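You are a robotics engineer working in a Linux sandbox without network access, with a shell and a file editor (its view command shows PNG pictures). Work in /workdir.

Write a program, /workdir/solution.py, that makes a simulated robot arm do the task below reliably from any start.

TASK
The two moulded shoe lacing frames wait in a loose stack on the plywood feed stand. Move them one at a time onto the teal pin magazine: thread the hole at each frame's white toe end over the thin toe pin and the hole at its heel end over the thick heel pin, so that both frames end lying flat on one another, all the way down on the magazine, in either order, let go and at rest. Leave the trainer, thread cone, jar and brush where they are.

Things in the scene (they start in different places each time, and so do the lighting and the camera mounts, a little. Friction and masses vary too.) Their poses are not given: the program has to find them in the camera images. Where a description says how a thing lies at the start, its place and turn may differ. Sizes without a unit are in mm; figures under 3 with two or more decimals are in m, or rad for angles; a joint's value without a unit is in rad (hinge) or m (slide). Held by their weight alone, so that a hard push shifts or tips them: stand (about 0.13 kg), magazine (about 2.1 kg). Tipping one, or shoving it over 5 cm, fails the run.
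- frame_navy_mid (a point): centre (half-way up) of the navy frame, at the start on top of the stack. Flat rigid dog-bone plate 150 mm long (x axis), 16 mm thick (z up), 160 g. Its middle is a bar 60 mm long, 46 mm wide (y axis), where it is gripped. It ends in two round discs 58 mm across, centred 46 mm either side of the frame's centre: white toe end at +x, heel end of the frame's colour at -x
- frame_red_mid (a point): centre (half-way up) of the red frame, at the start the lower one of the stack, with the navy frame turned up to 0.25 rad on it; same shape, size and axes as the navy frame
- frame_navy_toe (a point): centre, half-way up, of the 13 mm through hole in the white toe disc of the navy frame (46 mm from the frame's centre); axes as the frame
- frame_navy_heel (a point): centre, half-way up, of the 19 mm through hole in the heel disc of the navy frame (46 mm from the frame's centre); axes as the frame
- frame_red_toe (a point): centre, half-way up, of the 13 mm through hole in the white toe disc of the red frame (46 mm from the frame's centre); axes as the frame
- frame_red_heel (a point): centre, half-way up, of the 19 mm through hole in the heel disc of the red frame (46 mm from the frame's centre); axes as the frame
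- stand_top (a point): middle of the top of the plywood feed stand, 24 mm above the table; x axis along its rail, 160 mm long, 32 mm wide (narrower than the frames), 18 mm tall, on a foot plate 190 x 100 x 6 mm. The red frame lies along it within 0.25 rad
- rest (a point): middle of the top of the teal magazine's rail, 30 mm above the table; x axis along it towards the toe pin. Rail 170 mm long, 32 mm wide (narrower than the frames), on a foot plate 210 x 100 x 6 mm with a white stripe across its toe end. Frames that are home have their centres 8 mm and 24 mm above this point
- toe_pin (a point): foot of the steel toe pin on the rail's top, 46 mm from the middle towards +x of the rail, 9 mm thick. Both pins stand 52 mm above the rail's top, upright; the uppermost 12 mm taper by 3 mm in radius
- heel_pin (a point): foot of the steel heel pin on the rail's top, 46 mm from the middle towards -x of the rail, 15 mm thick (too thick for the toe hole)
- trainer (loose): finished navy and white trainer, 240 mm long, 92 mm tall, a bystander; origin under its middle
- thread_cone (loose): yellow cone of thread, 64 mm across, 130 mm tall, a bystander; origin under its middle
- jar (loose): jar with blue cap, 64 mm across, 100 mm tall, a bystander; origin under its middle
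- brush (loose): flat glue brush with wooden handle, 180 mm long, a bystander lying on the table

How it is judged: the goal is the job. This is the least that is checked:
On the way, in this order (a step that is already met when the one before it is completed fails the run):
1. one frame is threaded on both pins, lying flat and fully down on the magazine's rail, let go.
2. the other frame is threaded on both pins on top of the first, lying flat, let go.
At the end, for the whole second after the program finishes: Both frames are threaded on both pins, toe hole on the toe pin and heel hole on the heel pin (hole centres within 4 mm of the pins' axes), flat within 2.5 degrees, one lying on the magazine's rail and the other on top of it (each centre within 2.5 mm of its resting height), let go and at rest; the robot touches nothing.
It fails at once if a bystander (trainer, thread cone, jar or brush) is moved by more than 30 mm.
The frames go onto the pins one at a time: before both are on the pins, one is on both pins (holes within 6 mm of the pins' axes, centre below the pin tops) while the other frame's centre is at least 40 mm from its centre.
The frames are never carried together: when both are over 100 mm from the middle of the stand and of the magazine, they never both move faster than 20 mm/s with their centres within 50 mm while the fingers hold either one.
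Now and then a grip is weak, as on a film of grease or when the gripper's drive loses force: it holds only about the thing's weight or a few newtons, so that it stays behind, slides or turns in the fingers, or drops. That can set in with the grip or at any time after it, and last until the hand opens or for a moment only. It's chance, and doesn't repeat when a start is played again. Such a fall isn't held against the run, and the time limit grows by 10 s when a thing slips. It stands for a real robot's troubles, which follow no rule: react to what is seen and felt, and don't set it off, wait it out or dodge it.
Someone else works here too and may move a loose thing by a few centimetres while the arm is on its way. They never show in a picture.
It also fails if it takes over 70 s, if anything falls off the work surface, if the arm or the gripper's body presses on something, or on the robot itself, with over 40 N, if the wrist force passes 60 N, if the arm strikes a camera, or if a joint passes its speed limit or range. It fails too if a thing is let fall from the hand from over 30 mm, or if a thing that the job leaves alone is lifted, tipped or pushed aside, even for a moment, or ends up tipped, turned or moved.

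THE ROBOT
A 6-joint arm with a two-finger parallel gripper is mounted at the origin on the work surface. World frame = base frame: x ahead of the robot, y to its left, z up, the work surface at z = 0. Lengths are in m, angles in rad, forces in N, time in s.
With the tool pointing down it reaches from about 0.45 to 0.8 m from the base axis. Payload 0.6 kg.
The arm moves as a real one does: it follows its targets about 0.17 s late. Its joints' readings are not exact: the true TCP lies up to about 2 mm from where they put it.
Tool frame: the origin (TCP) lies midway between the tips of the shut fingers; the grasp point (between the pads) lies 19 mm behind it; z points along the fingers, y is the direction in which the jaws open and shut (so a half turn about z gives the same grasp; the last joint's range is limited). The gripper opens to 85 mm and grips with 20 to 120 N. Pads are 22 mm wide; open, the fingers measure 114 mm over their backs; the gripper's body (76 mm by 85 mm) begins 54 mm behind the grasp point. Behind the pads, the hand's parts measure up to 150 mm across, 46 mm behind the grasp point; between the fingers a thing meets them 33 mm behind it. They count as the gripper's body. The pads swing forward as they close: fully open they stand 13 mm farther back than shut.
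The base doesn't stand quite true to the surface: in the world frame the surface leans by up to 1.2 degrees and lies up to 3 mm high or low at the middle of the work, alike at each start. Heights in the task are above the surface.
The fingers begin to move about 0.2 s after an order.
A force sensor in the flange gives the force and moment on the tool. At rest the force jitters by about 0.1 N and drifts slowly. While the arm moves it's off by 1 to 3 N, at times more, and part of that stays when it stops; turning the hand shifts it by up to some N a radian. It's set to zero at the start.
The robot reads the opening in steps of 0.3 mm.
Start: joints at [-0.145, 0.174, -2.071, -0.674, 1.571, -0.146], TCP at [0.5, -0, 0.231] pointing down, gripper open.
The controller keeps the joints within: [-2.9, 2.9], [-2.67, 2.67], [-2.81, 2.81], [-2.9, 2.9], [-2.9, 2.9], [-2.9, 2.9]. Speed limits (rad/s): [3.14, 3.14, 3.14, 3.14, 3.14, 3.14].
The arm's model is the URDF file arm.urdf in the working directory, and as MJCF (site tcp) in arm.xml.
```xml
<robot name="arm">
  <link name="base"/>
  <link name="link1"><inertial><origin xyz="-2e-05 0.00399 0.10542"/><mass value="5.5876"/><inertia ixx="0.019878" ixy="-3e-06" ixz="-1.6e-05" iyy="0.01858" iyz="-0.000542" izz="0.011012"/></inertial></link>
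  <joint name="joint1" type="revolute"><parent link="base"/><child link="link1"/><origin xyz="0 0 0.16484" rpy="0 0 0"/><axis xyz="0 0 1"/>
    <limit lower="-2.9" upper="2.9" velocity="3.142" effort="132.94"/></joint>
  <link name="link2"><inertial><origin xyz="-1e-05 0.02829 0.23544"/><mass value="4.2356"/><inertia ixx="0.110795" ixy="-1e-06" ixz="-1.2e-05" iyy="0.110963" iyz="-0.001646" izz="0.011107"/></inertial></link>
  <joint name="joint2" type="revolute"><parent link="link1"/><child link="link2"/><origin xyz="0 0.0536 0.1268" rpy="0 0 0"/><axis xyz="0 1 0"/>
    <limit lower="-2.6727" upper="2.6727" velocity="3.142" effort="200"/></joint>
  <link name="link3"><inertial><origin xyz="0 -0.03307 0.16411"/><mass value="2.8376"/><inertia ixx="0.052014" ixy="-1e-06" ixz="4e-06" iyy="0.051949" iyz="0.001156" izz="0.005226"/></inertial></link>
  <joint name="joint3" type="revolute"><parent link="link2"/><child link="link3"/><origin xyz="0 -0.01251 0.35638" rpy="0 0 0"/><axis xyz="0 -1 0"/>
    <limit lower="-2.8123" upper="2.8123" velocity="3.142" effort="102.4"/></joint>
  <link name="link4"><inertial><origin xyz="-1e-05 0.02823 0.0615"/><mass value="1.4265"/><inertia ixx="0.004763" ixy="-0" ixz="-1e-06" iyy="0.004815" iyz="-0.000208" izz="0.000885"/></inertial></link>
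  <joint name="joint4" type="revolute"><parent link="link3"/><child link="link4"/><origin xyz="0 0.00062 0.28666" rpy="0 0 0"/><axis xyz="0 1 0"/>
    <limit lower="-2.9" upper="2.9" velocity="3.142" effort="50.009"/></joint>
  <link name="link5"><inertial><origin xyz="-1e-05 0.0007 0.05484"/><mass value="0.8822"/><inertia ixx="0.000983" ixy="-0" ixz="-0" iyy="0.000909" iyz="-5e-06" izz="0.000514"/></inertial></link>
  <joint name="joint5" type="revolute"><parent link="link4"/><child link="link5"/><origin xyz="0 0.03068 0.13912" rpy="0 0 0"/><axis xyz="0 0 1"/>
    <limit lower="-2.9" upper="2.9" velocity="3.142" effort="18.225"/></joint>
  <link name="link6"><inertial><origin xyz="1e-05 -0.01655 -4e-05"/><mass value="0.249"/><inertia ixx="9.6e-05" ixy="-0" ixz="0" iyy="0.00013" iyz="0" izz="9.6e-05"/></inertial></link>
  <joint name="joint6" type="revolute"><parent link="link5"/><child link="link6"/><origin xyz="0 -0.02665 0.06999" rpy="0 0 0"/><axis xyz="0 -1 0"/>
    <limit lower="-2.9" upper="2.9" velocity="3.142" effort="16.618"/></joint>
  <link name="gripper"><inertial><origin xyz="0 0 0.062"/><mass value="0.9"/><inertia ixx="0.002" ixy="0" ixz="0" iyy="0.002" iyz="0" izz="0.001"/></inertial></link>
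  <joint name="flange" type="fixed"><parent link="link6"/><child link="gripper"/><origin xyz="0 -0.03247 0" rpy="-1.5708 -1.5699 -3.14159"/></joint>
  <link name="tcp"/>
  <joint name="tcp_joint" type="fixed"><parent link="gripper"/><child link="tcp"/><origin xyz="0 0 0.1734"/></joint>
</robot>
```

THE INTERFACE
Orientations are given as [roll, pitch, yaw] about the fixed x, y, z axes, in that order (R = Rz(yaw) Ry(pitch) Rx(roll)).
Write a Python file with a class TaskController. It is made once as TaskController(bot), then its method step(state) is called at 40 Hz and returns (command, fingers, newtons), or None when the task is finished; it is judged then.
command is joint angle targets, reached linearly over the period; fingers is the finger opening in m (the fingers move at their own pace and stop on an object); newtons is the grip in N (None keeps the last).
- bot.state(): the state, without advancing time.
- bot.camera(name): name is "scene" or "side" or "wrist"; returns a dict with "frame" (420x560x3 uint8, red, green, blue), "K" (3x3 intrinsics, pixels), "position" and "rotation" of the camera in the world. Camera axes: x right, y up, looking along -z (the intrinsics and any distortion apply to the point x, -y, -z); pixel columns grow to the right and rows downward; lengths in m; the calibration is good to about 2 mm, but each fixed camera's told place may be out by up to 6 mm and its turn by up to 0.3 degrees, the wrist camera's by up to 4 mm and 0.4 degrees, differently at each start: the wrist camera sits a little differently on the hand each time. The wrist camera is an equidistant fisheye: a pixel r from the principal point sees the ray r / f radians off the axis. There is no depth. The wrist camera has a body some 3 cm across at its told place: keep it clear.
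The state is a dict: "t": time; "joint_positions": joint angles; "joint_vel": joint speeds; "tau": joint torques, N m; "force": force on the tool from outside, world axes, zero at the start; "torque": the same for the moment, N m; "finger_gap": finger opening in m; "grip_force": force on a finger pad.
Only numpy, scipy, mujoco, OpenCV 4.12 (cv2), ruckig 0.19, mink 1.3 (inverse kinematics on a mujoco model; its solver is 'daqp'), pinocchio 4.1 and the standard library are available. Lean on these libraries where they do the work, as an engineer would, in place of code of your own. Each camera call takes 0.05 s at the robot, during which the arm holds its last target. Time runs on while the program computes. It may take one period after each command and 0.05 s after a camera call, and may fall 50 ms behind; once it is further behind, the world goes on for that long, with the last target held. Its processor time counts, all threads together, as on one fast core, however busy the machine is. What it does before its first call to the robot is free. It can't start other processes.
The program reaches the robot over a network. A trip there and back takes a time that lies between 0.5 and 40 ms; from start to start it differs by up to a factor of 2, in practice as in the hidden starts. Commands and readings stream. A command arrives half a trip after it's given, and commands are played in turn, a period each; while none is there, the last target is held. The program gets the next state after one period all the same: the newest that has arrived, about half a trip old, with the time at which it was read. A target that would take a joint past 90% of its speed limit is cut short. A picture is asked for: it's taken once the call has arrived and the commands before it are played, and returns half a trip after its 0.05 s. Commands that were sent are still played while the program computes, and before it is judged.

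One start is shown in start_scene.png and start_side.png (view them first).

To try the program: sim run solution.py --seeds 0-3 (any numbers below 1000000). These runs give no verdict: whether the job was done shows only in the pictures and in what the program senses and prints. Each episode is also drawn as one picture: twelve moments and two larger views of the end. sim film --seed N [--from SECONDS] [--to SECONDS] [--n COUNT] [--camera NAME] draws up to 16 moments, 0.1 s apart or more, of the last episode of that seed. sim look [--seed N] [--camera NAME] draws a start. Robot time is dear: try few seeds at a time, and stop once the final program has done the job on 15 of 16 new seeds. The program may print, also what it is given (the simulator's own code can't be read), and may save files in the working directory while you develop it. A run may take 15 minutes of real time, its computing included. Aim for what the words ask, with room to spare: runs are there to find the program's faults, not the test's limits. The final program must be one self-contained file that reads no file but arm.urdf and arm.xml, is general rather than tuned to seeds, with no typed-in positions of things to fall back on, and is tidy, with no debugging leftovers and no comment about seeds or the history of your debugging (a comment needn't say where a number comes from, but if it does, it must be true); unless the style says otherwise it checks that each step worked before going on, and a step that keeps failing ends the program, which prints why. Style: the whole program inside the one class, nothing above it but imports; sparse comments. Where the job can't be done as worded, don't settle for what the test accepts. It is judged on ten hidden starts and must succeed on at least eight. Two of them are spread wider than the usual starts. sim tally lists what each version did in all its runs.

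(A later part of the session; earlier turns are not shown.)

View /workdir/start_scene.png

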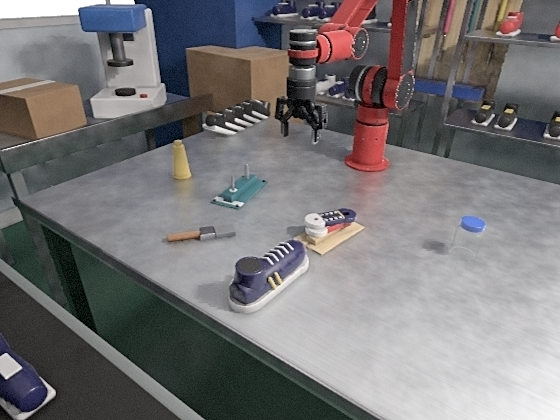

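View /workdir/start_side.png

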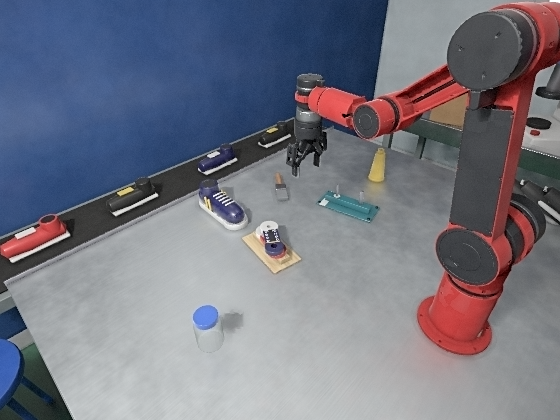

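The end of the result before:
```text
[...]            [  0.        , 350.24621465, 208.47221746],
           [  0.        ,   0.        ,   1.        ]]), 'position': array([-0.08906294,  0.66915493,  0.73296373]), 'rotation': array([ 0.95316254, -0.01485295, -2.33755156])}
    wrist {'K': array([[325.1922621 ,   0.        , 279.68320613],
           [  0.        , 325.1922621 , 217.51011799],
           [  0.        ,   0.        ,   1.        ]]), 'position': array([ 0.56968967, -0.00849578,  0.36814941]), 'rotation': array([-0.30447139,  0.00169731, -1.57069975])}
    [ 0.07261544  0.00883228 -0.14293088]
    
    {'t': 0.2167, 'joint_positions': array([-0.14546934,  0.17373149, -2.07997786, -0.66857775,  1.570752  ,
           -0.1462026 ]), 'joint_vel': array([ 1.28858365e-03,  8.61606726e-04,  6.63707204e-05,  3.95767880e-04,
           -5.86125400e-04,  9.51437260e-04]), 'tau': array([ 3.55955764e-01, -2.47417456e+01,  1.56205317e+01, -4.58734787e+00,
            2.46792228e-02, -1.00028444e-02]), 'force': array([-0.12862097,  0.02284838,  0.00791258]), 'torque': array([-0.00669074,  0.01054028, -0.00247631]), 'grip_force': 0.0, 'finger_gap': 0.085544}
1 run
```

```bash
cd /workdir; cat > dev/collect.py <<'E'
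import numpy as np, mujoco, pickle, time, os, cv2, mink, ruckig
from scipy.spatial.transform import Rotation as Rot
DOWN=np.diag([1.,-1,-1])
class TaskController:
    def __init__(s, bot):
        s.bot=bot
        s.m=mujoco.MjModel.from_xml_path('arm.xml'); s.d=mujoco.MjData(s.m)
        s.cfg=mink.Configuration(s.m); s.task=mink.FrameTask('tcp','site',1.,0.3)
        s.st=bot.state(); s.q=s.st['joint_positions'].copy(); s.cfg.update(s.q)
        p,R=s.fk(s.q); s.x=np.r_[p,Rot.from_matrix(R@DOWN).as_euler('xyz')]
        s.open=0.085; s.N=40; s.log=[]; s.pics=[]; s.g=s.run()
    def fk(s,q):
        s.d.qpos[:]=q; mujoco.mj_kinematics(s.m,s.d); return s.d.site_xpos[0].copy(), s.d.site_xmat[0].reshape(3,3).copy()
    def ik(s):
        R=Rot.from_euler('xyz',s.x[3:]).as_matrix()@DOWN
        s.task.set_target(mink.SE3.from_rotation_and_translation(mink.SO3.from_matrix(R),s.x[:3]))
        for _ in range(2):
            s.cfg.integrate_inplace(mink.solve_ik(s.cfg,[s.task],1.,'daqp',damping=1e-8,limits=[]),1.)
        return s.cfg.q
    def move(s,x,v=.35):
        i=ruckig.InputParameter(6); i.current_position=list(s.x); i.target_position=list(x)
        i.max_velocity=[v]*3+[1.5]*3; i.max_acceleration=[1.]*3+[4.]*3; i.max_jerk=[6.]*3+[25.]*3
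        i.synchronization=ruckig.Synchronization.Phase
        tr=ruckig.Trajectory(6); ruckig.Ruckig(6).calculate(i,tr)
        for t in np.arange(.025,tr.duration+.025,.025):
            s.x=np.array(tr.at_time(min(t,tr.duration))[0]); yield
    def wait(s,t):
        for _ in range(int(t*40)): yield
    def snap(s,n='wrist'):
        c=s.bot.camera(n); c['st']=s.st; c['st2']=s.bot.state(); c['name']=n; s.pics.append(c); return c
    def blob(s,c,lo,hi,z):
        h=cv2.cvtColor(cv2.GaussianBlur(c['frame'],(5,5),0),cv2.COLOR_RGB2HSV)
        m=cv2.morphologyEx(cv2.inRange(h,lo,hi),cv2.MORPH_CLOSE,np.ones((9,9)))
        n,l,stt,cen=cv2.connectedComponentsWithStats(m); k=1+np.argmax(stt[1:,4])
        v,u=np.nonzero(l==k); K=c['K']; a=np.c_[u-K[0,2],v-K[1,2]]/K[0,0]; r=np.linalg.norm(a,axis=1)
        d=np.c_[a[:,0]*np.sin(r)/r,-a[:,1]*np.sin(r)/r,-np.cos(r)]@Rot.from_euler('xyz',c['rotation']).as_matrix().T
        P=c['position']+d*((z-c['position'][2])/d[:,2])[:,None]
        (x,y),(w,h),an=cv2.minAreaRect((P[:,:2]*1000).astype(np.float32)); an=np.radians(an+(90 if h>w else 0))
        return x/1000,y/1000,(an+np.pi/2)%np.pi-np.pi/2
    def run(s):
        s.snap('scene'); s.snap('side'); s.snap()
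        yield from s.move([.52,0,.34,0,-.2,0]); yield from s.wait(.7)
        c=s.snap()
        mag=s.blob(c,(80,90,25),(100,255,255),.01); sta=s.blob(c,(10,70,40),(22,255,255),.01); print(mag,sta)
        for (x,y,a),z in ((mag,.11),(sta,.10)):
            e=np.array([np.cos(a),np.sin(a)])
            for back,dz,da in ((.04,.07,0),(.04,.01,0),(0,0,0),(0,.02,.9),(0,.02,-.9)):
                yield from s.move([x-back*e[0],y-back*e[1],z+dz,0,0,a+da]); yield from s.wait(.7); s.snap()
        pickle.dump((s.pics,s.log),open(f'data/c_{len(os.listdir("data"))}.pkl','wb'))
    def step(s,st):
        s.st=st
        try: next(s.g)
        except StopIteration: return None
        q=s.ik(); s.log.append((st,q,s.x.copy())); return q,s.open,s.N
E
sim run dev/collect.py --seeds 0-1; ls data
```

```text
seed 0: ran (21.67 s)
  peaks (forces smoothed over 0.04 s; joint_speed as a share of its limit): {'wrist_N': 1.41, 'joint_speed': 0.48}
  printed:
    (0.5073764038085937, -0.1334225158691406, np.float64(0.2346203474915345)) (0.5167616577148437, 0.14120382690429686, np.float64(0.11440516433919523))
seed 1: ran (22.07 s)
  peaks (forces smoothed over 0.04 s; joint_speed as a share of its limit): {'wrist_N': 1.48, 'joint_speed': 0.58}
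  printed:
    (0.4965579223632812, 0.1361612091064453, np.float64(-0.08480570175248303)) (0.4770386962890625, -0.3030498046875, np.float64(0.4327844497943789))
seed 0 drawn, picture: /workdir/pics/film_3_0.png
seed 1 drawn, picture: /workdir/pics/film_3_1.png
2 run
c_1.pkl
c_2.pkl
probe.pkl
```

```bash
cd /workdir; cat > dev/mont.py <<'E'
import sys,pickle,cv2,numpy as np
pics,log=pickle.load(open(sys.argv[1],'rb'))[:2]
idx=[int(i) for i in sys.argv[2].split(',')] if len(sys.argv)>2 else range(len(pics))
im=[pics[i]['frame'][...,::-1].copy() for i in idx]
for a,i in zip(im,idx): cv2.putText(a,str(i),(5,20),0,.6,(0,255,255),2)
while len(im)%3: im.append(im[0]*0)
cv2.imwrite('m1.png',np.vstack([np.hstack(im[i:i+3]) for i in range(0,len(im),3)]))
E
python dev/mont.py data/c_1.pkl 2,3,4,5,6,7,8,9,10,11,12,13
python -c "
import pickle,numpy as np,mujoco
from scipy.spatial.transform import Rotation as Rot
np.set_printoptions(precision=4,suppress=True,linewidth=160)
m=mujoco.MjModel.from_xml_path('arm.xml'); d=mujoco.MjData(m)
for f in (1,2):
  pics,log=pickle.load(open(f'data/c_{f}.pkl','rb'))
  print(pics[2]['K'])
  for c in pics[2:]:
    d.qpos[:]=c['st2']['joint_positions']; mujoco.mj_forward(m,d); p=d.site_xpos[0];R=d.site_xmat[0].reshape(3,3)
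    k=max(0,np.searchsorted([l[0]['t'] for l in log],c['st']['t'])-1)
    print(round(c['st']['t'],2),R.T@(c['position']-p),Rot.from_matrix(R.T@Rot.from_euler('xyz',c['rotation']).as_matrix()).as_euler('xyz'),log[k][1]-d.qpos,(log[k][2][:3]-p)*1000,c['st']['force'])
"
```

View /workdir/m1.png

```text
[[325.1923   0.     279.6832]
 [  0.     325.1923 217.5101]
 [  0.       0.       1.    ]]
0.0 [ 0.0726  0.0088 -0.1429] [2.8513 0.0003 1.5705] [ 0. -0.  0.  0.  0. -0.] [0.012  0.0117 0.0313] [0. 0. 0.]
1.79 [ 0.0726  0.0088 -0.1429] [2.8512 0.0003 1.5706] [-0.     -0.0001  0.0001 -0.0003 -0.     -0.    ] [ 0.0832 -0.0149  0.1753] [ 0.0792  0.5402 -0.4861]
3.58 [ 0.0726  0.0088 -0.143 ] [2.8514 0.0004 1.5705] [-0.0001  0.0002 -0.0001 -0.     -0.      0.    ] [-0.0808 -0.0374 -0.1146] [-1.7391  0.3824  0.0298]
5.06 [ 0.0726  0.0088 -0.143 ] [2.8514 0.0004 1.5706] [ 0.0001  0.0001 -0.0001 -0.     -0.      0.    ] [-0.0438  0.0647 -0.0906] [-1.6377  0.1553 -0.1802]
6.43 [ 0.0726  0.0088 -0.1429] [2.8513 0.0003 1.5706] [0.0001 0.0001 0.0001 0.     0.0001 0.    ] [ 0.0365  0.0548 -0.018 ] [-1.8183  0.1428 -0.1876]
8.36 [ 0.0726  0.0088 -0.1429] [2.8513 0.0003 1.5706] [ 0. -0.  0.  0.  0. -0.] [ 0.0195 -0.0025  0.0269] [-6.0148 -2.523  -0.3187]
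10.88 [ 0.0726  0.0088 -0.1429] [2.8513 0.0004 1.5705] [ 0.     -0.      0.     -0.     -0.0001  0.    ] [ 0.0003 -0.0132  0.0052] [ 3.1603 -1.6505  0.0091]
12.96 [ 0.0726  0.0089 -0.1429] [2.8513 0.0003 1.5706] [ 0.0002  0.0007  0.0001  0.     -0.0001 -0.    ] [-0.0792  0.0554 -0.3059] [-0.2989 -0.1224  0.0025]
14.43 [ 0.0726  0.0088 -0.143 ] [2.8514 0.0003 1.5706] [-0.      0.0001 -0.0001 -0.     -0.      0.    ] [-0.0692 -0.0296 -0.0995] [-0.8924 -0.2538 -0.2528]
15.81 [ 0.0726  0.0088 -0.143 ] [2.8513 0.0003 1.5705] [-0.      0.0001  0.0001  0.      0.0001 -0.    ] [ 0.0276  0.0155 -0.013 ] [-1.0872 -0.397  -0.278 ]
17.74 [ 0.0726  0.0088 -0.1429] [2.8513 0.0003 1.5705] [ 0.     -0.      0.     -0.      0.0001  0.    ] [0.0087 0.0262 0.0275] [-6.1319 -2.2237 -0.7062]
20.27 [ 0.0726  0.0088 -0.1429] [2.8513 0.0003 1.5705] [ 0.     -0.      0.     -0.      0.0001  0.    ] [0.0004 0.0299 0.0074] [ 3.5435 -2.493  -0.2941]
[[325.1923   0.     279.6832]
 [  0.     325.1923 217.5101]
 [  0.       0.       1.    ]]
0.0 [ 0.0726  0.0088 -0.1429] [2.8513 0.0003 1.5705] [ 0. -0.  0. -0.  0.  0.] [0.0109 0.0163 0.0222] [0. 0. 0.]
1.77 [ 0.0726  0.0088 -0.1429] [2.8513 0.0003 1.5706] [-0.     -0.0001  0.0001 -0.0003  0.      0.    ] [ 0.0835 -0.013   0.1761] [-0.6377  0.2937  0.3131]
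3.54 [ 0.0726  0.0089 -0.143 ] [2.8514 0.0003 1.5706] [ 0.0001  0.0001 -0.0001  0.      0.      0.    ] [-0.0868  0.0586 -0.1084] [-0.223  -0.0254 -0.2051]
5.02 [ 0.0726  0.0088 -0.143 ] [2.8514 0.0003 1.5705] [-0.      0.0001 -0.0001 -0.      0.     -0.    ] [-0.0595 -0.0185 -0.094 ] [-0.3154 -0.1794  0.4053]
6.38 [ 0.0726  0.0088 -0.143 ] [2.8513 0.0003 1.5705] [-0.      0.0001  0.0001  0.      0.     -0.    ] [ 0.0339 -0.0121 -0.01  ] [-1.09    0.2379 -0.1639]
8.3 [ 0.0726  0.0088 -0.1429] [2.8513 0.0003 1.5705] [ 0. -0.  0. -0.  0. -0.] [0.023  0.0089 0.0322] [1.7825 2.6805 0.1081]
10.82 [ 0.0726  0.0088 -0.1429] [2.8513 0.0003 1.5705] [ 0. -0. -0. -0. -0.  0.] [0.0022 0.0055 0.0051] [-3.7472 -0.3378 -0.5074]
13.42 [ 0.0726  0.0088 -0.1429] [2.8513 0.0003 1.5705] [-0.0001  0.0001  0.0001  0.     -0.0002 -0.    ] [-0.0421 -0.1239  0.0105] [1.2064 1.7287 0.1885]
14.88 [ 0.0726  0.0088 -0.143 ] [2.8513 0.0004 1.5706] [ 0.0001  0.0001 -0.0001 -0.     -0.0001  0.    ] [-0.0312  0.0677 -0.0996] [1.2229 1.6892 0.2503]
16.25 [ 0.0726  0.0088 -0.1429] [2.8513 0.0003 1.5706] [ 0.0001  0.      0.      0.      0.0002 -0.    ] [ 0.0544  0.0697 -0.0182] [ 0.4274  1.261  -0.0482]
18.18 [ 0.0726  0.0088 -0.1429] [2.8513 0.0003 1.5706] [ 0. -0.  0. -0. -0. -0.] [ 0.0134 -0.0133  0.0276] [ 1.241   4.8847 -0.2984]
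20.69 [ 0.0726  0.0088 -0.143 ] [2.8513 0.0004 1.5705] [ 0.     -0.      0.     -0.     -0.0001  0.    ] [-0.0035 -0.0162  0.0123] [-1.6657 -0.8249 -0.6873]
```

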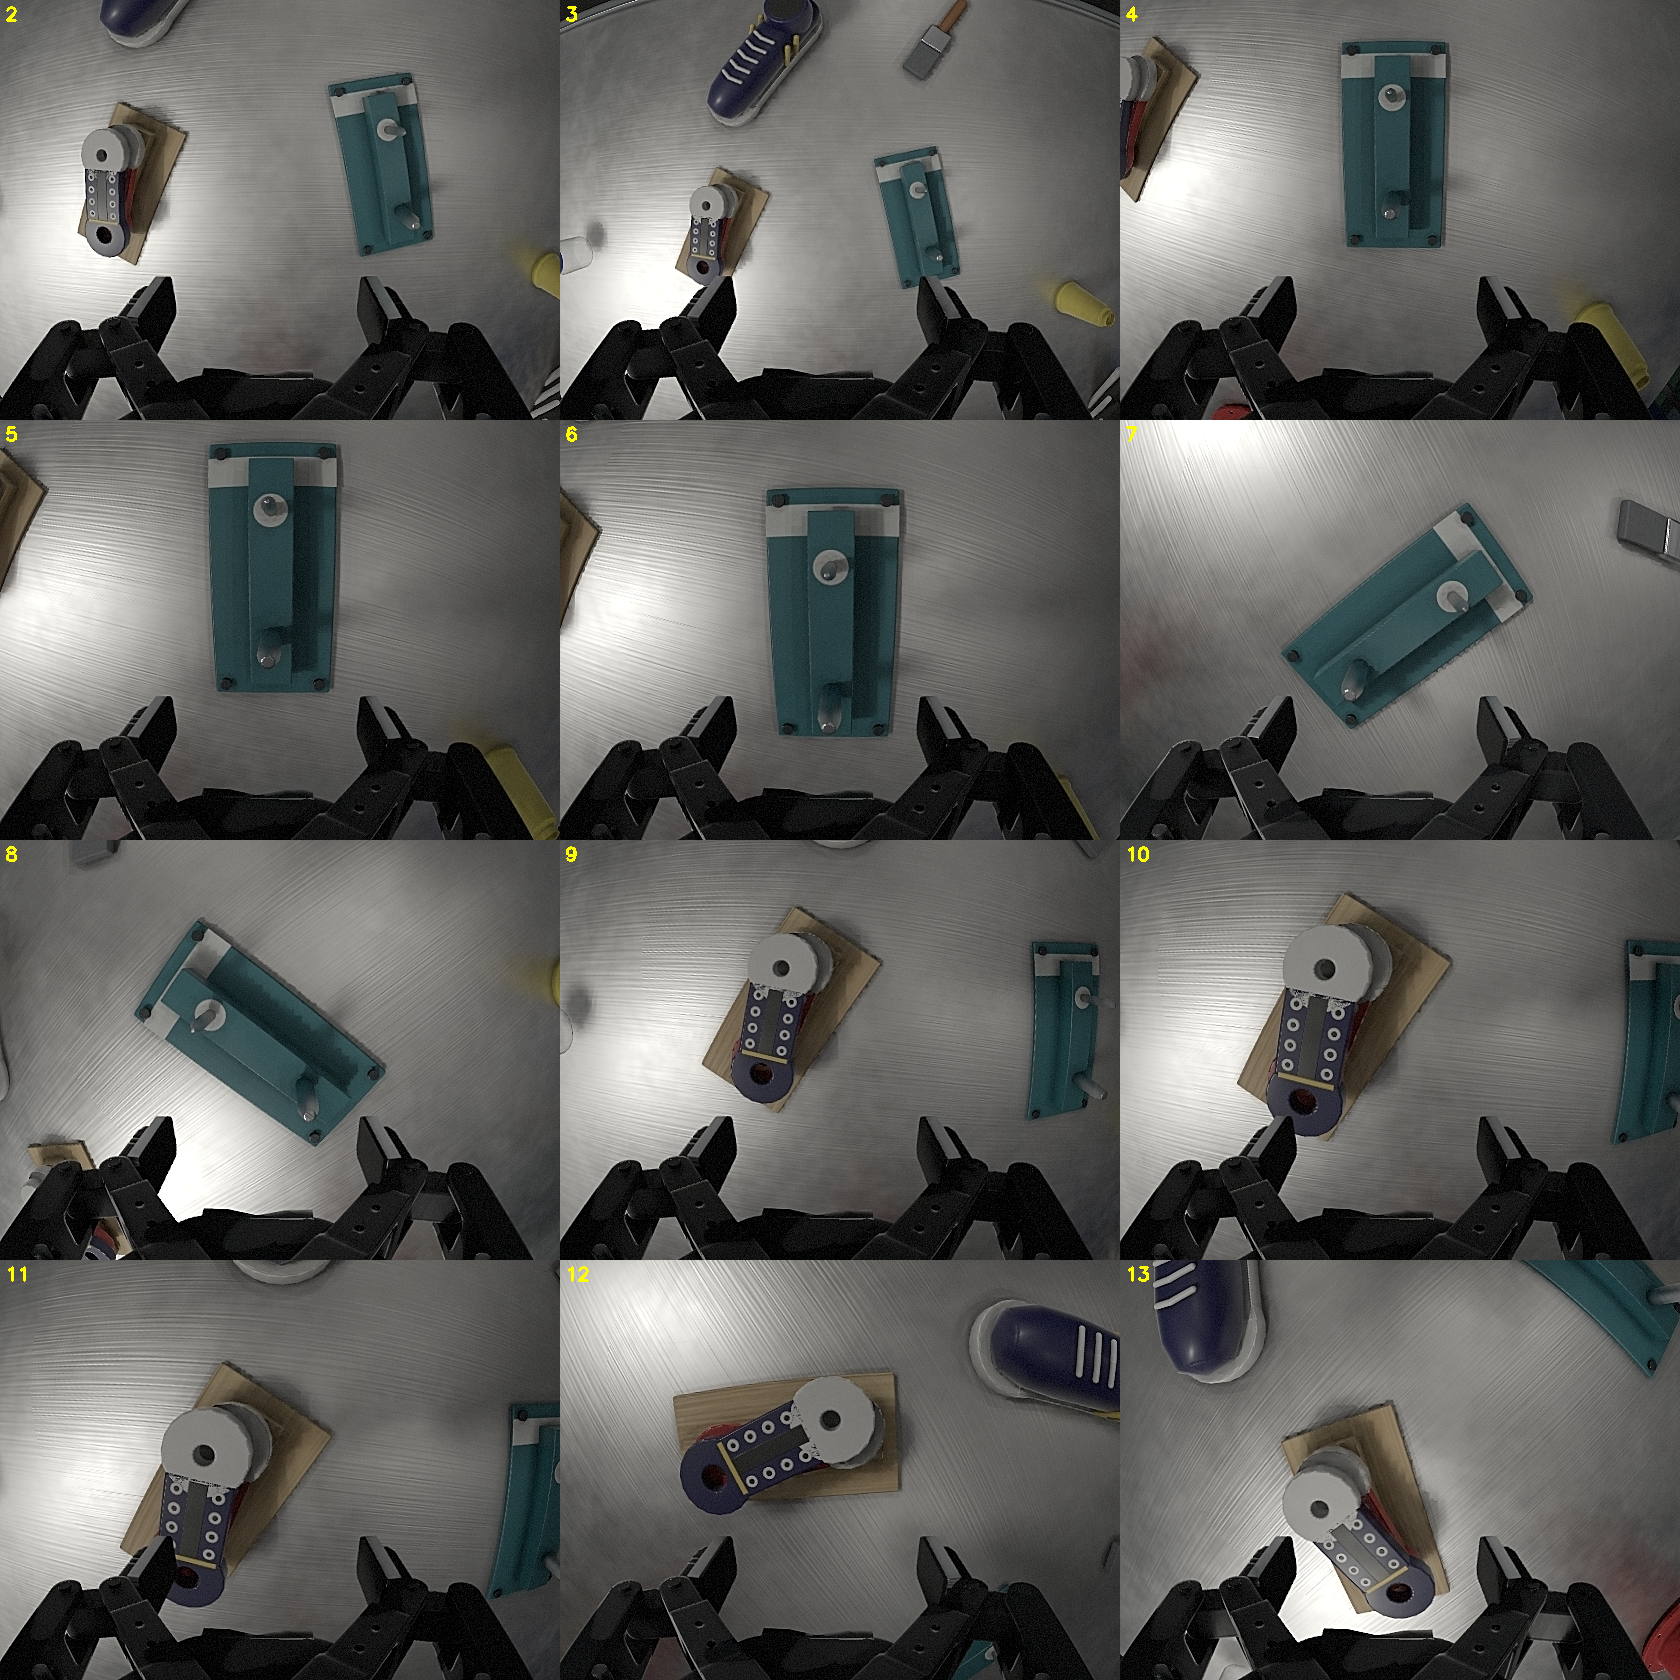

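```bash
cd /workdir; cat > dev/rect.py <<'E'
import pickle,cv2,numpy as np
from scipy.spatial.transform import Rotation as Rot
def proj(c,P):
    R=Rot.from_euler('xyz',c['rotation']).as_matrix(); p=(P-c['position'])@R*[1,-1,-1]
    r=np.hypot(p[...,0],p[...,1]); k=np.arctan2(r,p[...,2])/r*c['K'][0,0]
    return p[...,:2]*k[...,None]+c['K'][:2,2]
def rect(c,x,y,a,z,L=.115,W=.06,res=.00025):
    u,v=np.meshgrid(np.arange(-L,L,res),np.arange(W,-W,-res))
    P=np.stack([x+u*np.cos(a)-v*np.sin(a),y+u*np.sin(a)+v*np.cos(a),u*0+z],-1)
    m=proj(c,P).astype(np.float32); im=cv2.remap(c['frame'],m,None,cv2.INTER_CUBIC)[...,::-1]
    return np.clip((im/255.)**.7*290,0,255).astype(np.uint8)
if __name__=='__main__':
    pics,_=pickle.load(open('data/c_1.pkl','rb')); p2,_=pickle.load(open('data/c_2.pkl','rb'))
    a=np.vstack([rect(pics[6],.507,-.133,.2346,.006),rect(pics[6],.507,-.133,.2346,.03),rect(p2[6],.4965,.136,-.085,.03)])
    b=np.vstack([rect(pics[12],.51,.18,-.1,.056),rect(pics[10],.51,.18,-.1,.056),rect(p2[10],.477,-.31,.2,.056)])
    cv2.imwrite('m1.png',np.hstack([a,b]))
E
python dev/rect.py;  python -c "
import pickle,numpy as np
np.set_printoptions(precision=3,suppress=True,linewidth=160)
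pics,log=pickle.load(open('data/c_1.pkl','rb'))
for st,q,x in log[40:170:2]: print(round(st['t'],3),x[:3],(q-st['joint_positions'])*1000,st['force'],st['torque'])"
```

View /workdir/m1.png

```text
1.217 [0.52 0.   0.34] [-0.252 -2.605  3.247  0.171  0.834 -0.109] [ 0.339  0.267 -0.27 ] [-0.001  0.159  0.005]
1.267 [0.52 0.   0.34] [-0.137 -1.924  2.497 -0.171  0.517 -0.081] [ 0.213  0.171 -0.356] [-0.006  0.166 -0.004]
1.317 [0.52 0.   0.34] [-0.057 -1.525  1.907 -0.292  0.313 -0.054] [-0.339  0.001 -0.3  ] [-0.002  0.162  0.005]
1.367 [0.52 0.   0.34] [-0.027 -1.242  1.425 -0.29   0.184 -0.038] [-0.444  0.746  0.02 ] [-0.007  0.172  0.   ]
1.417 [0.52 0.   0.34] [-0.014 -1.002  1.054 -0.284  0.126 -0.04 ] [-0.146  0.391 -0.282] [ 0.011  0.171 -0.009]
1.467 [0.52 0.   0.34] [-0.004 -0.811  0.802 -0.301  0.083 -0.023] [-0.017  0.349 -0.065] [0.006 0.165 0.008]
1.517 [0.52 0.   0.34] [ 0.009 -0.65   0.609 -0.293  0.042 -0.014] [-0.117  0.247 -0.217] [-0.003  0.161 -0.004]
1.567 [0.52 0.   0.34] [-0.003 -0.507  0.471 -0.3    0.029 -0.011] [-0.155  0.041 -0.231] [0.005 0.175 0.009]
1.617 [0.52 0.   0.34] [-0.005 -0.397  0.359 -0.293  0.033 -0.013] [-0.134 -0.054 -0.192] [ 0.001  0.17  -0.004]
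1.667 [0.52 0.   0.34] [ 0.009 -0.302  0.28  -0.295  0.014  0.003] [ 0.313  0.278 -0.339] [ 0.013  0.168 -0.004]
1.717 [0.52 0.   0.34] [ 0.001 -0.219  0.208 -0.309  0.01  -0.014] [ 0.331  0.507 -0.231] [ 0.006  0.17  -0.003]
1.767 [0.52 0.   0.34] [-0.005 -0.174  0.165 -0.296  0.013 -0.01 ] [ 0.149  0.124 -0.503] [0.008 0.172 0.004]
1.9 [ 0.52 -0.    0.34] [-0.262  0.002 -0.159 -0.453  0.073 -0.435] [ 0.316  0.562 -0.395] [ 0.007  0.161 -0.013]
1.95 [ 0.52  -0.001  0.339] [-2.033  0.563 -1.888 -1.52   0.514 -3.467] [ 0.453  0.391 -0.214] [ 0.004  0.165 -0.005]
2.0 [ 0.519 -0.003  0.337] [ -6.853   2.099  -6.459  -4.428   1.606 -11.612] [ 0.179  0.047 -0.112] [0.014 0.165 0.005]
2.05 [ 0.517 -0.007  0.332] [-15.845   5.225 -15.136 -10.086   3.485 -26.738] [ 0.306  0.239 -0.661] [ 0.011  0.163 -0.006]
2.1 [ 0.515 -0.013  0.325] [-28.803  10.61  -27.888 -18.392   5.802 -48.558] [ 0.055  0.579 -0.084] [0.033 0.164 0.009]
2.15 [ 0.512 -0.022  0.315] [-44.635  18.97  -42.34  -27.675   7.919 -75.374] [-0.276  1.368  0.187] [0.058 0.166 0.011]
2.2 [ 0.508 -0.033  0.303] [ -62.146   29.522  -56.823  -38.58     9.013 -105.359] [-0.83   1.198  1.596] [0.081 0.142 0.02 ]
2.25 [ 0.504 -0.045  0.289] [ -79.34    42.25   -68.949  -51.556    8.501 -135.959] [0.147 1.197 1.942] [0.071 0.152 0.009]
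2.3 [ 0.499 -0.059  0.274] [ -94.518   57.166  -77.719  -65.162    5.703 -163.646] [-0.222  2.278  1.609] [0.082 0.147 0.023]
2.35 [ 0.493 -0.074  0.257] [-105.946   73.468  -82.474  -77.682    0.848 -185.4  ] [0.034 1.041 0.964] [0.068 0.127 0.02 ]
2.4 [ 0.488 -0.088  0.241] [-112.497   89.291  -82.551  -88.437   -5.386 -199.29 ] [-0.129  1.145  0.427] [0.071 0.126 0.013]
2.45 [ 0.483 -0.102  0.226] [-113.793  102.45   -78.052  -96.62   -12.071 -204.239] [-0.625  1.824  0.499] [0.039 0.126 0.008]
2.5 [ 0.479 -0.114  0.213] [-109.831  110.76   -69.986 -100.835  -18.988 -199.829] [-1.074  0.578  0.329] [0.029 0.117 0.007]
2.55 [ 0.475 -0.124  0.201] [-101.027  112.377  -59.679  -99.763  -23.033 -186.31 ] [-0.737  0.21   0.07 ] [-0.003  0.096 -0.006]
2.6 [ 0.472 -0.132  0.192] [ -88.424  106.937  -48.622  -93.424  -24.58  -165.572] [-1.33  -0.997 -0.249] [-0.018  0.101  0.004]
2.65 [ 0.47  -0.137  0.186] [ -73.551   95.211  -37.911  -82.647  -23.796 -140.041] [-0.519 -0.273 -0.498] [-0.041  0.104  0.014]
2.7 [ 0.469 -0.141  0.182] [ -57.558   78.564  -28.282  -68.491  -20.919 -111.775] [-1.178  0.597 -1.782] [-0.051  0.09   0.008]
2.75 [ 0.469 -0.142  0.181] [-41.89   59.518 -20.228 -52.712 -16.725 -83.458] [-0.91   0.392 -1.821] [-0.05   0.09   0.011]
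2.8 [ 0.468 -0.143  0.18 ] [-28.051  41.101 -13.92  -37.645 -12.258 -58.04 ] [-0.518 -0.697 -1.933] [-0.058  0.091  0.013]
2.85 [ 0.468 -0.143  0.18 ] [-17.242  25.988  -9.386 -25.258  -8.406 -37.867] [-1.406 -1.294 -0.534] [-0.051  0.086  0.017]
2.9 [ 0.468 -0.143  0.18 ] [ -9.882  15.425  -6.467 -16.312  -5.627 -23.71 ] [-0.873 -0.786 -0.524] [-0.038  0.069  0.009]
2.95 [ 0.468 -0.143  0.18 ] [ -5.477   8.986  -4.62  -10.134  -3.669 -14.51 ] [-1.233  0.014 -0.169] [-0.019  0.072  0.016]
3.0 [ 0.468 -0.143  0.18 ] [-3.218  5.544 -3.515 -6.033 -2.504 -8.711] [-1.528 -0.652 -0.257] [0.004 0.063 0.017]
3.05 [ 0.468 -0.143  0.18 ] [-2.061  3.753 -2.804 -3.475 -1.71  -5.162] [-0.994  0.077 -0.086] [0.001 0.04  0.002]
3.1 [ 0.468 -0.143  0.18 ] [-1.505  2.757 -2.228 -2.019 -1.186 -3.035] [-0.894  0.748  0.008] [0.012 0.039 0.009]
3.15 [ 0.468 -0.143  0.18 ] [-1.227  2.14  -1.685 -1.218 -0.845 -1.757] [-1.02   0.137 -0.689] [0.012 0.057 0.008]
3.2 [ 0.468 -0.143  0.18 ] [-1.052  1.697 -1.273 -0.752 -0.6   -1.017] [-1.461 -0.01   0.033] [0.005 0.063 0.013]
3.25 [ 0.468 -0.143  0.18 ] [-0.908  1.361 -0.966 -0.451 -0.448 -0.576] [-1.105  0.056  0.325] [0.021 0.05  0.016]
3.3 [ 0.468 -0.143  0.18 ] [-0.783  1.085 -0.746 -0.283 -0.33  -0.316] [-1.28   0.288 -0.018] [0.007 0.065 0.005]
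3.35 [ 0.468 -0.143  0.18 ] [-0.66   0.858 -0.57  -0.181 -0.244 -0.179] [-1.362  0.127  0.539] [0.014 0.052 0.014]
3.4 [ 0.468 -0.143  0.18 ] [-0.526  0.665 -0.426 -0.103 -0.188 -0.092] [-1.475  0.192  0.211] [0.011 0.066 0.007]
3.45 [ 0.468 -0.143  0.18 ] [-0.426  0.508 -0.333 -0.07  -0.144 -0.051] [-1.511  0.276  0.06 ] [0.017 0.065 0.01 ]
3.5 [ 0.468 -0.143  0.18 ] [-0.323  0.384 -0.256 -0.045 -0.106 -0.021] [-1.441  0.576  0.188] [0.021 0.067 0.021]
3.55 [ 0.468 -0.143  0.18 ] [-0.253  0.28  -0.203 -0.028 -0.095 -0.003] [-1.434  0.219  0.282] [0.025 0.066 0.031]
3.683 [ 0.468 -0.143  0.18 ] [-0.118  0.456 -0.292 -0.528 -0.056  0.01 ] [-1.525  0.557  0.072] [0.028 0.065 0.019]
3.733 [ 0.468 -0.143  0.179] [-0.062  2.769 -1.524 -4.131 -0.035  0.001] [-1.496  0.453 -0.192] [0.011 0.06  0.009]
3.783 [ 0.468 -0.143  0.177] [ -0.052   9.145  -4.892 -13.826  -0.023   0.006] [-1.684 -0.087 -0.098] [0.011 0.066 0.008]
3.833 [ 0.468 -0.143  0.172] [ -0.044  21.278 -11.07  -31.771  -0.023   0.009] [-1.755  0.058  0.301] [0.02  0.065 0.015]
3.883 [ 0.468 -0.143  0.165] [ -0.067  38.411 -19.205 -56.149  -0.017   0.004] [-1.383  0.088  0.412] [0.009 0.06  0.016]
3.933 [ 0.468 -0.143  0.157] [ -0.093  57.48  -27.254 -81.953  -0.026   0.007] [-2.11   0.587  0.081] [0.012 0.08  0.008]
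3.983 [ 0.468 -0.143  0.149] [  -0.109   75.05   -33.29  -104.51    -0.019    0.006] [-1.824  0.331  1.527] [0.019 0.063 0.01 ]
4.033 [ 0.468 -0.143  0.14 ] [  -0.09    88.17   -36.171 -120.529   -0.01     0.003] [-2.11   0.479  1.384] [0.007 0.063 0.006]
4.083 [ 0.468 -0.143  0.132] [  -0.074   94.826  -35.807 -127.506   -0.015    0.002] [-1.282 -0.67   0.704] [0.012 0.056 0.009]
4.133 [ 0.468 -0.143  0.126] [  -0.066   93.33   -32.663 -123.698   -0.022    0.005] [-1.244 -1.693  0.543] [0.011 0.063 0.024]
4.183 [ 0.468 -0.143  0.122] [  -0.025   82.67   -27.251 -108.831   -0.017    0.003] [-1.303 -0.948 -0.05 ] [0.009 0.059 0.01 ]
4.233 [ 0.468 -0.143  0.121] [ -0.002  65.427 -20.743 -86.618  -0.015   0.01 ] [-1.377 -0.858  0.115] [-0.005  0.06   0.016]
4.283 [ 0.468 -0.143  0.12 ] [  0.031  46.138 -14.42  -62.724  -0.019   0.001] [-1.479  0.121 -0.793] [0.009 0.049 0.014]
4.333 [ 0.468 -0.143  0.12 ] [  0.134  29.184  -9.305 -41.988  -0.014  -0.005] [-2.065  0.128 -0.668] [0.005 0.078 0.015]
4.383 [ 0.468 -0.143  0.12 ] [  0.159  16.934  -5.854 -26.736  -0.016   0.008] [-2.229  0.254 -0.759] [0.005 0.067 0.002]
4.433 [ 0.468 -0.143  0.12 ] [  0.158   9.33   -3.767 -16.482  -0.011   0.01 ] [-1.767  0.577 -0.423] [0.015 0.049 0.01 ]
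4.483 [ 0.468 -0.143  0.12 ] [ 0.111  5.273 -2.668 -9.828 -0.019  0.012] [-1.568  0.44  -0.044] [0.018 0.058 0.017]
4.533 [ 0.468 -0.143  0.12 ] [ 0.118  3.271 -2.119 -5.656 -0.012  0.008] [-1.533  0.319 -0.063] [0.004 0.058 0.013]
4.583 [ 0.468 -0.143  0.12 ] [ 0.106  2.267 -1.694 -3.23  -0.016  0.003] [-1.289  0.18   0.273] [0.007 0.062 0.023]
```

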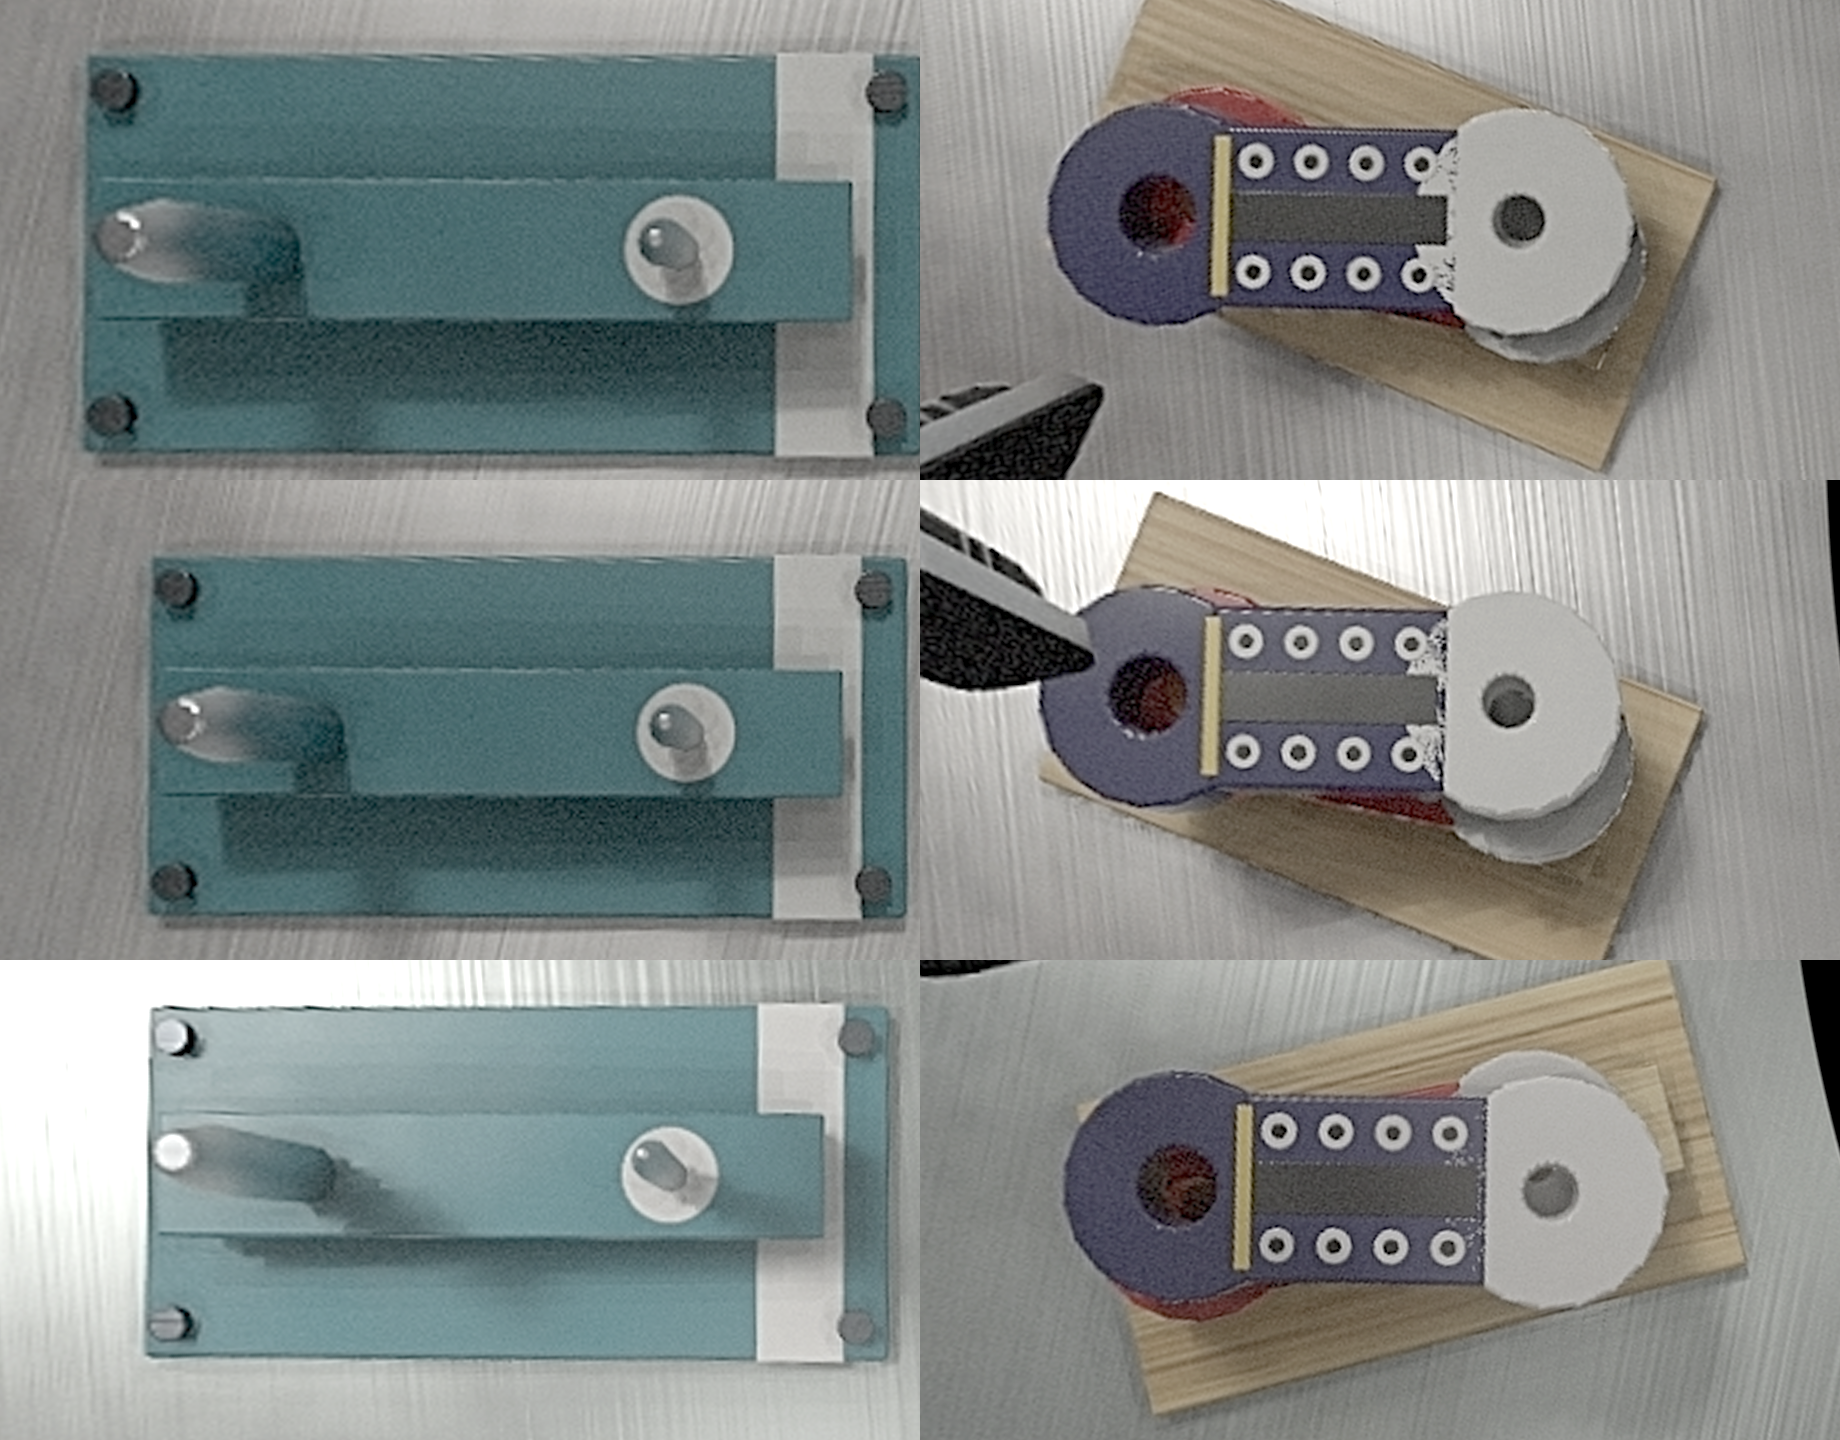

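```bash
cd /workdir; cat > dev/fz.py <<'E'
import sys; sys.path.insert(0,'dev')
from rect import *
pics,_=pickle.load(open('data/c_1.pkl','rb')); p2,_=pickle.load(open('data/c_2.pkl','rb'))
c=dict(pics[2]); c['position']=np.array([0.0726,0.0088,-0.1429]); c['rotation']=[2.8513,0.0003,1.5705]
rows=[]
for im in (pics[4]['frame'],p2[4]['frame'],cv2.imread('pics/look_12.png')[...,::-1]):
    big=cv2.resize(((im[255:355,:,::-1]/255.)**.6*255).astype(np.uint8),None,fx=6,fy=6,interpolation=cv2.INTER_CUBIC)
    for sy in (-1,1):
        P=np.array([[x,sy*.0427,z] for x,z in ((.011,-.05),(.011,-.013),(-.011,-.013),(-.011,-.05))])
        uv=(proj(c,P)-[0,255]+.5)*6
        cv2.polylines(big,[uv.astype(np.int32)],True,(0,0,255),1)
    rows.append(np.hstack([big[:,90*6:210*6],big[:,330*6:450*6]]))
cv2.imwrite('m1.png',np.vstack(rows))
E
python dev/fz.py
```

View /workdir/m1.png

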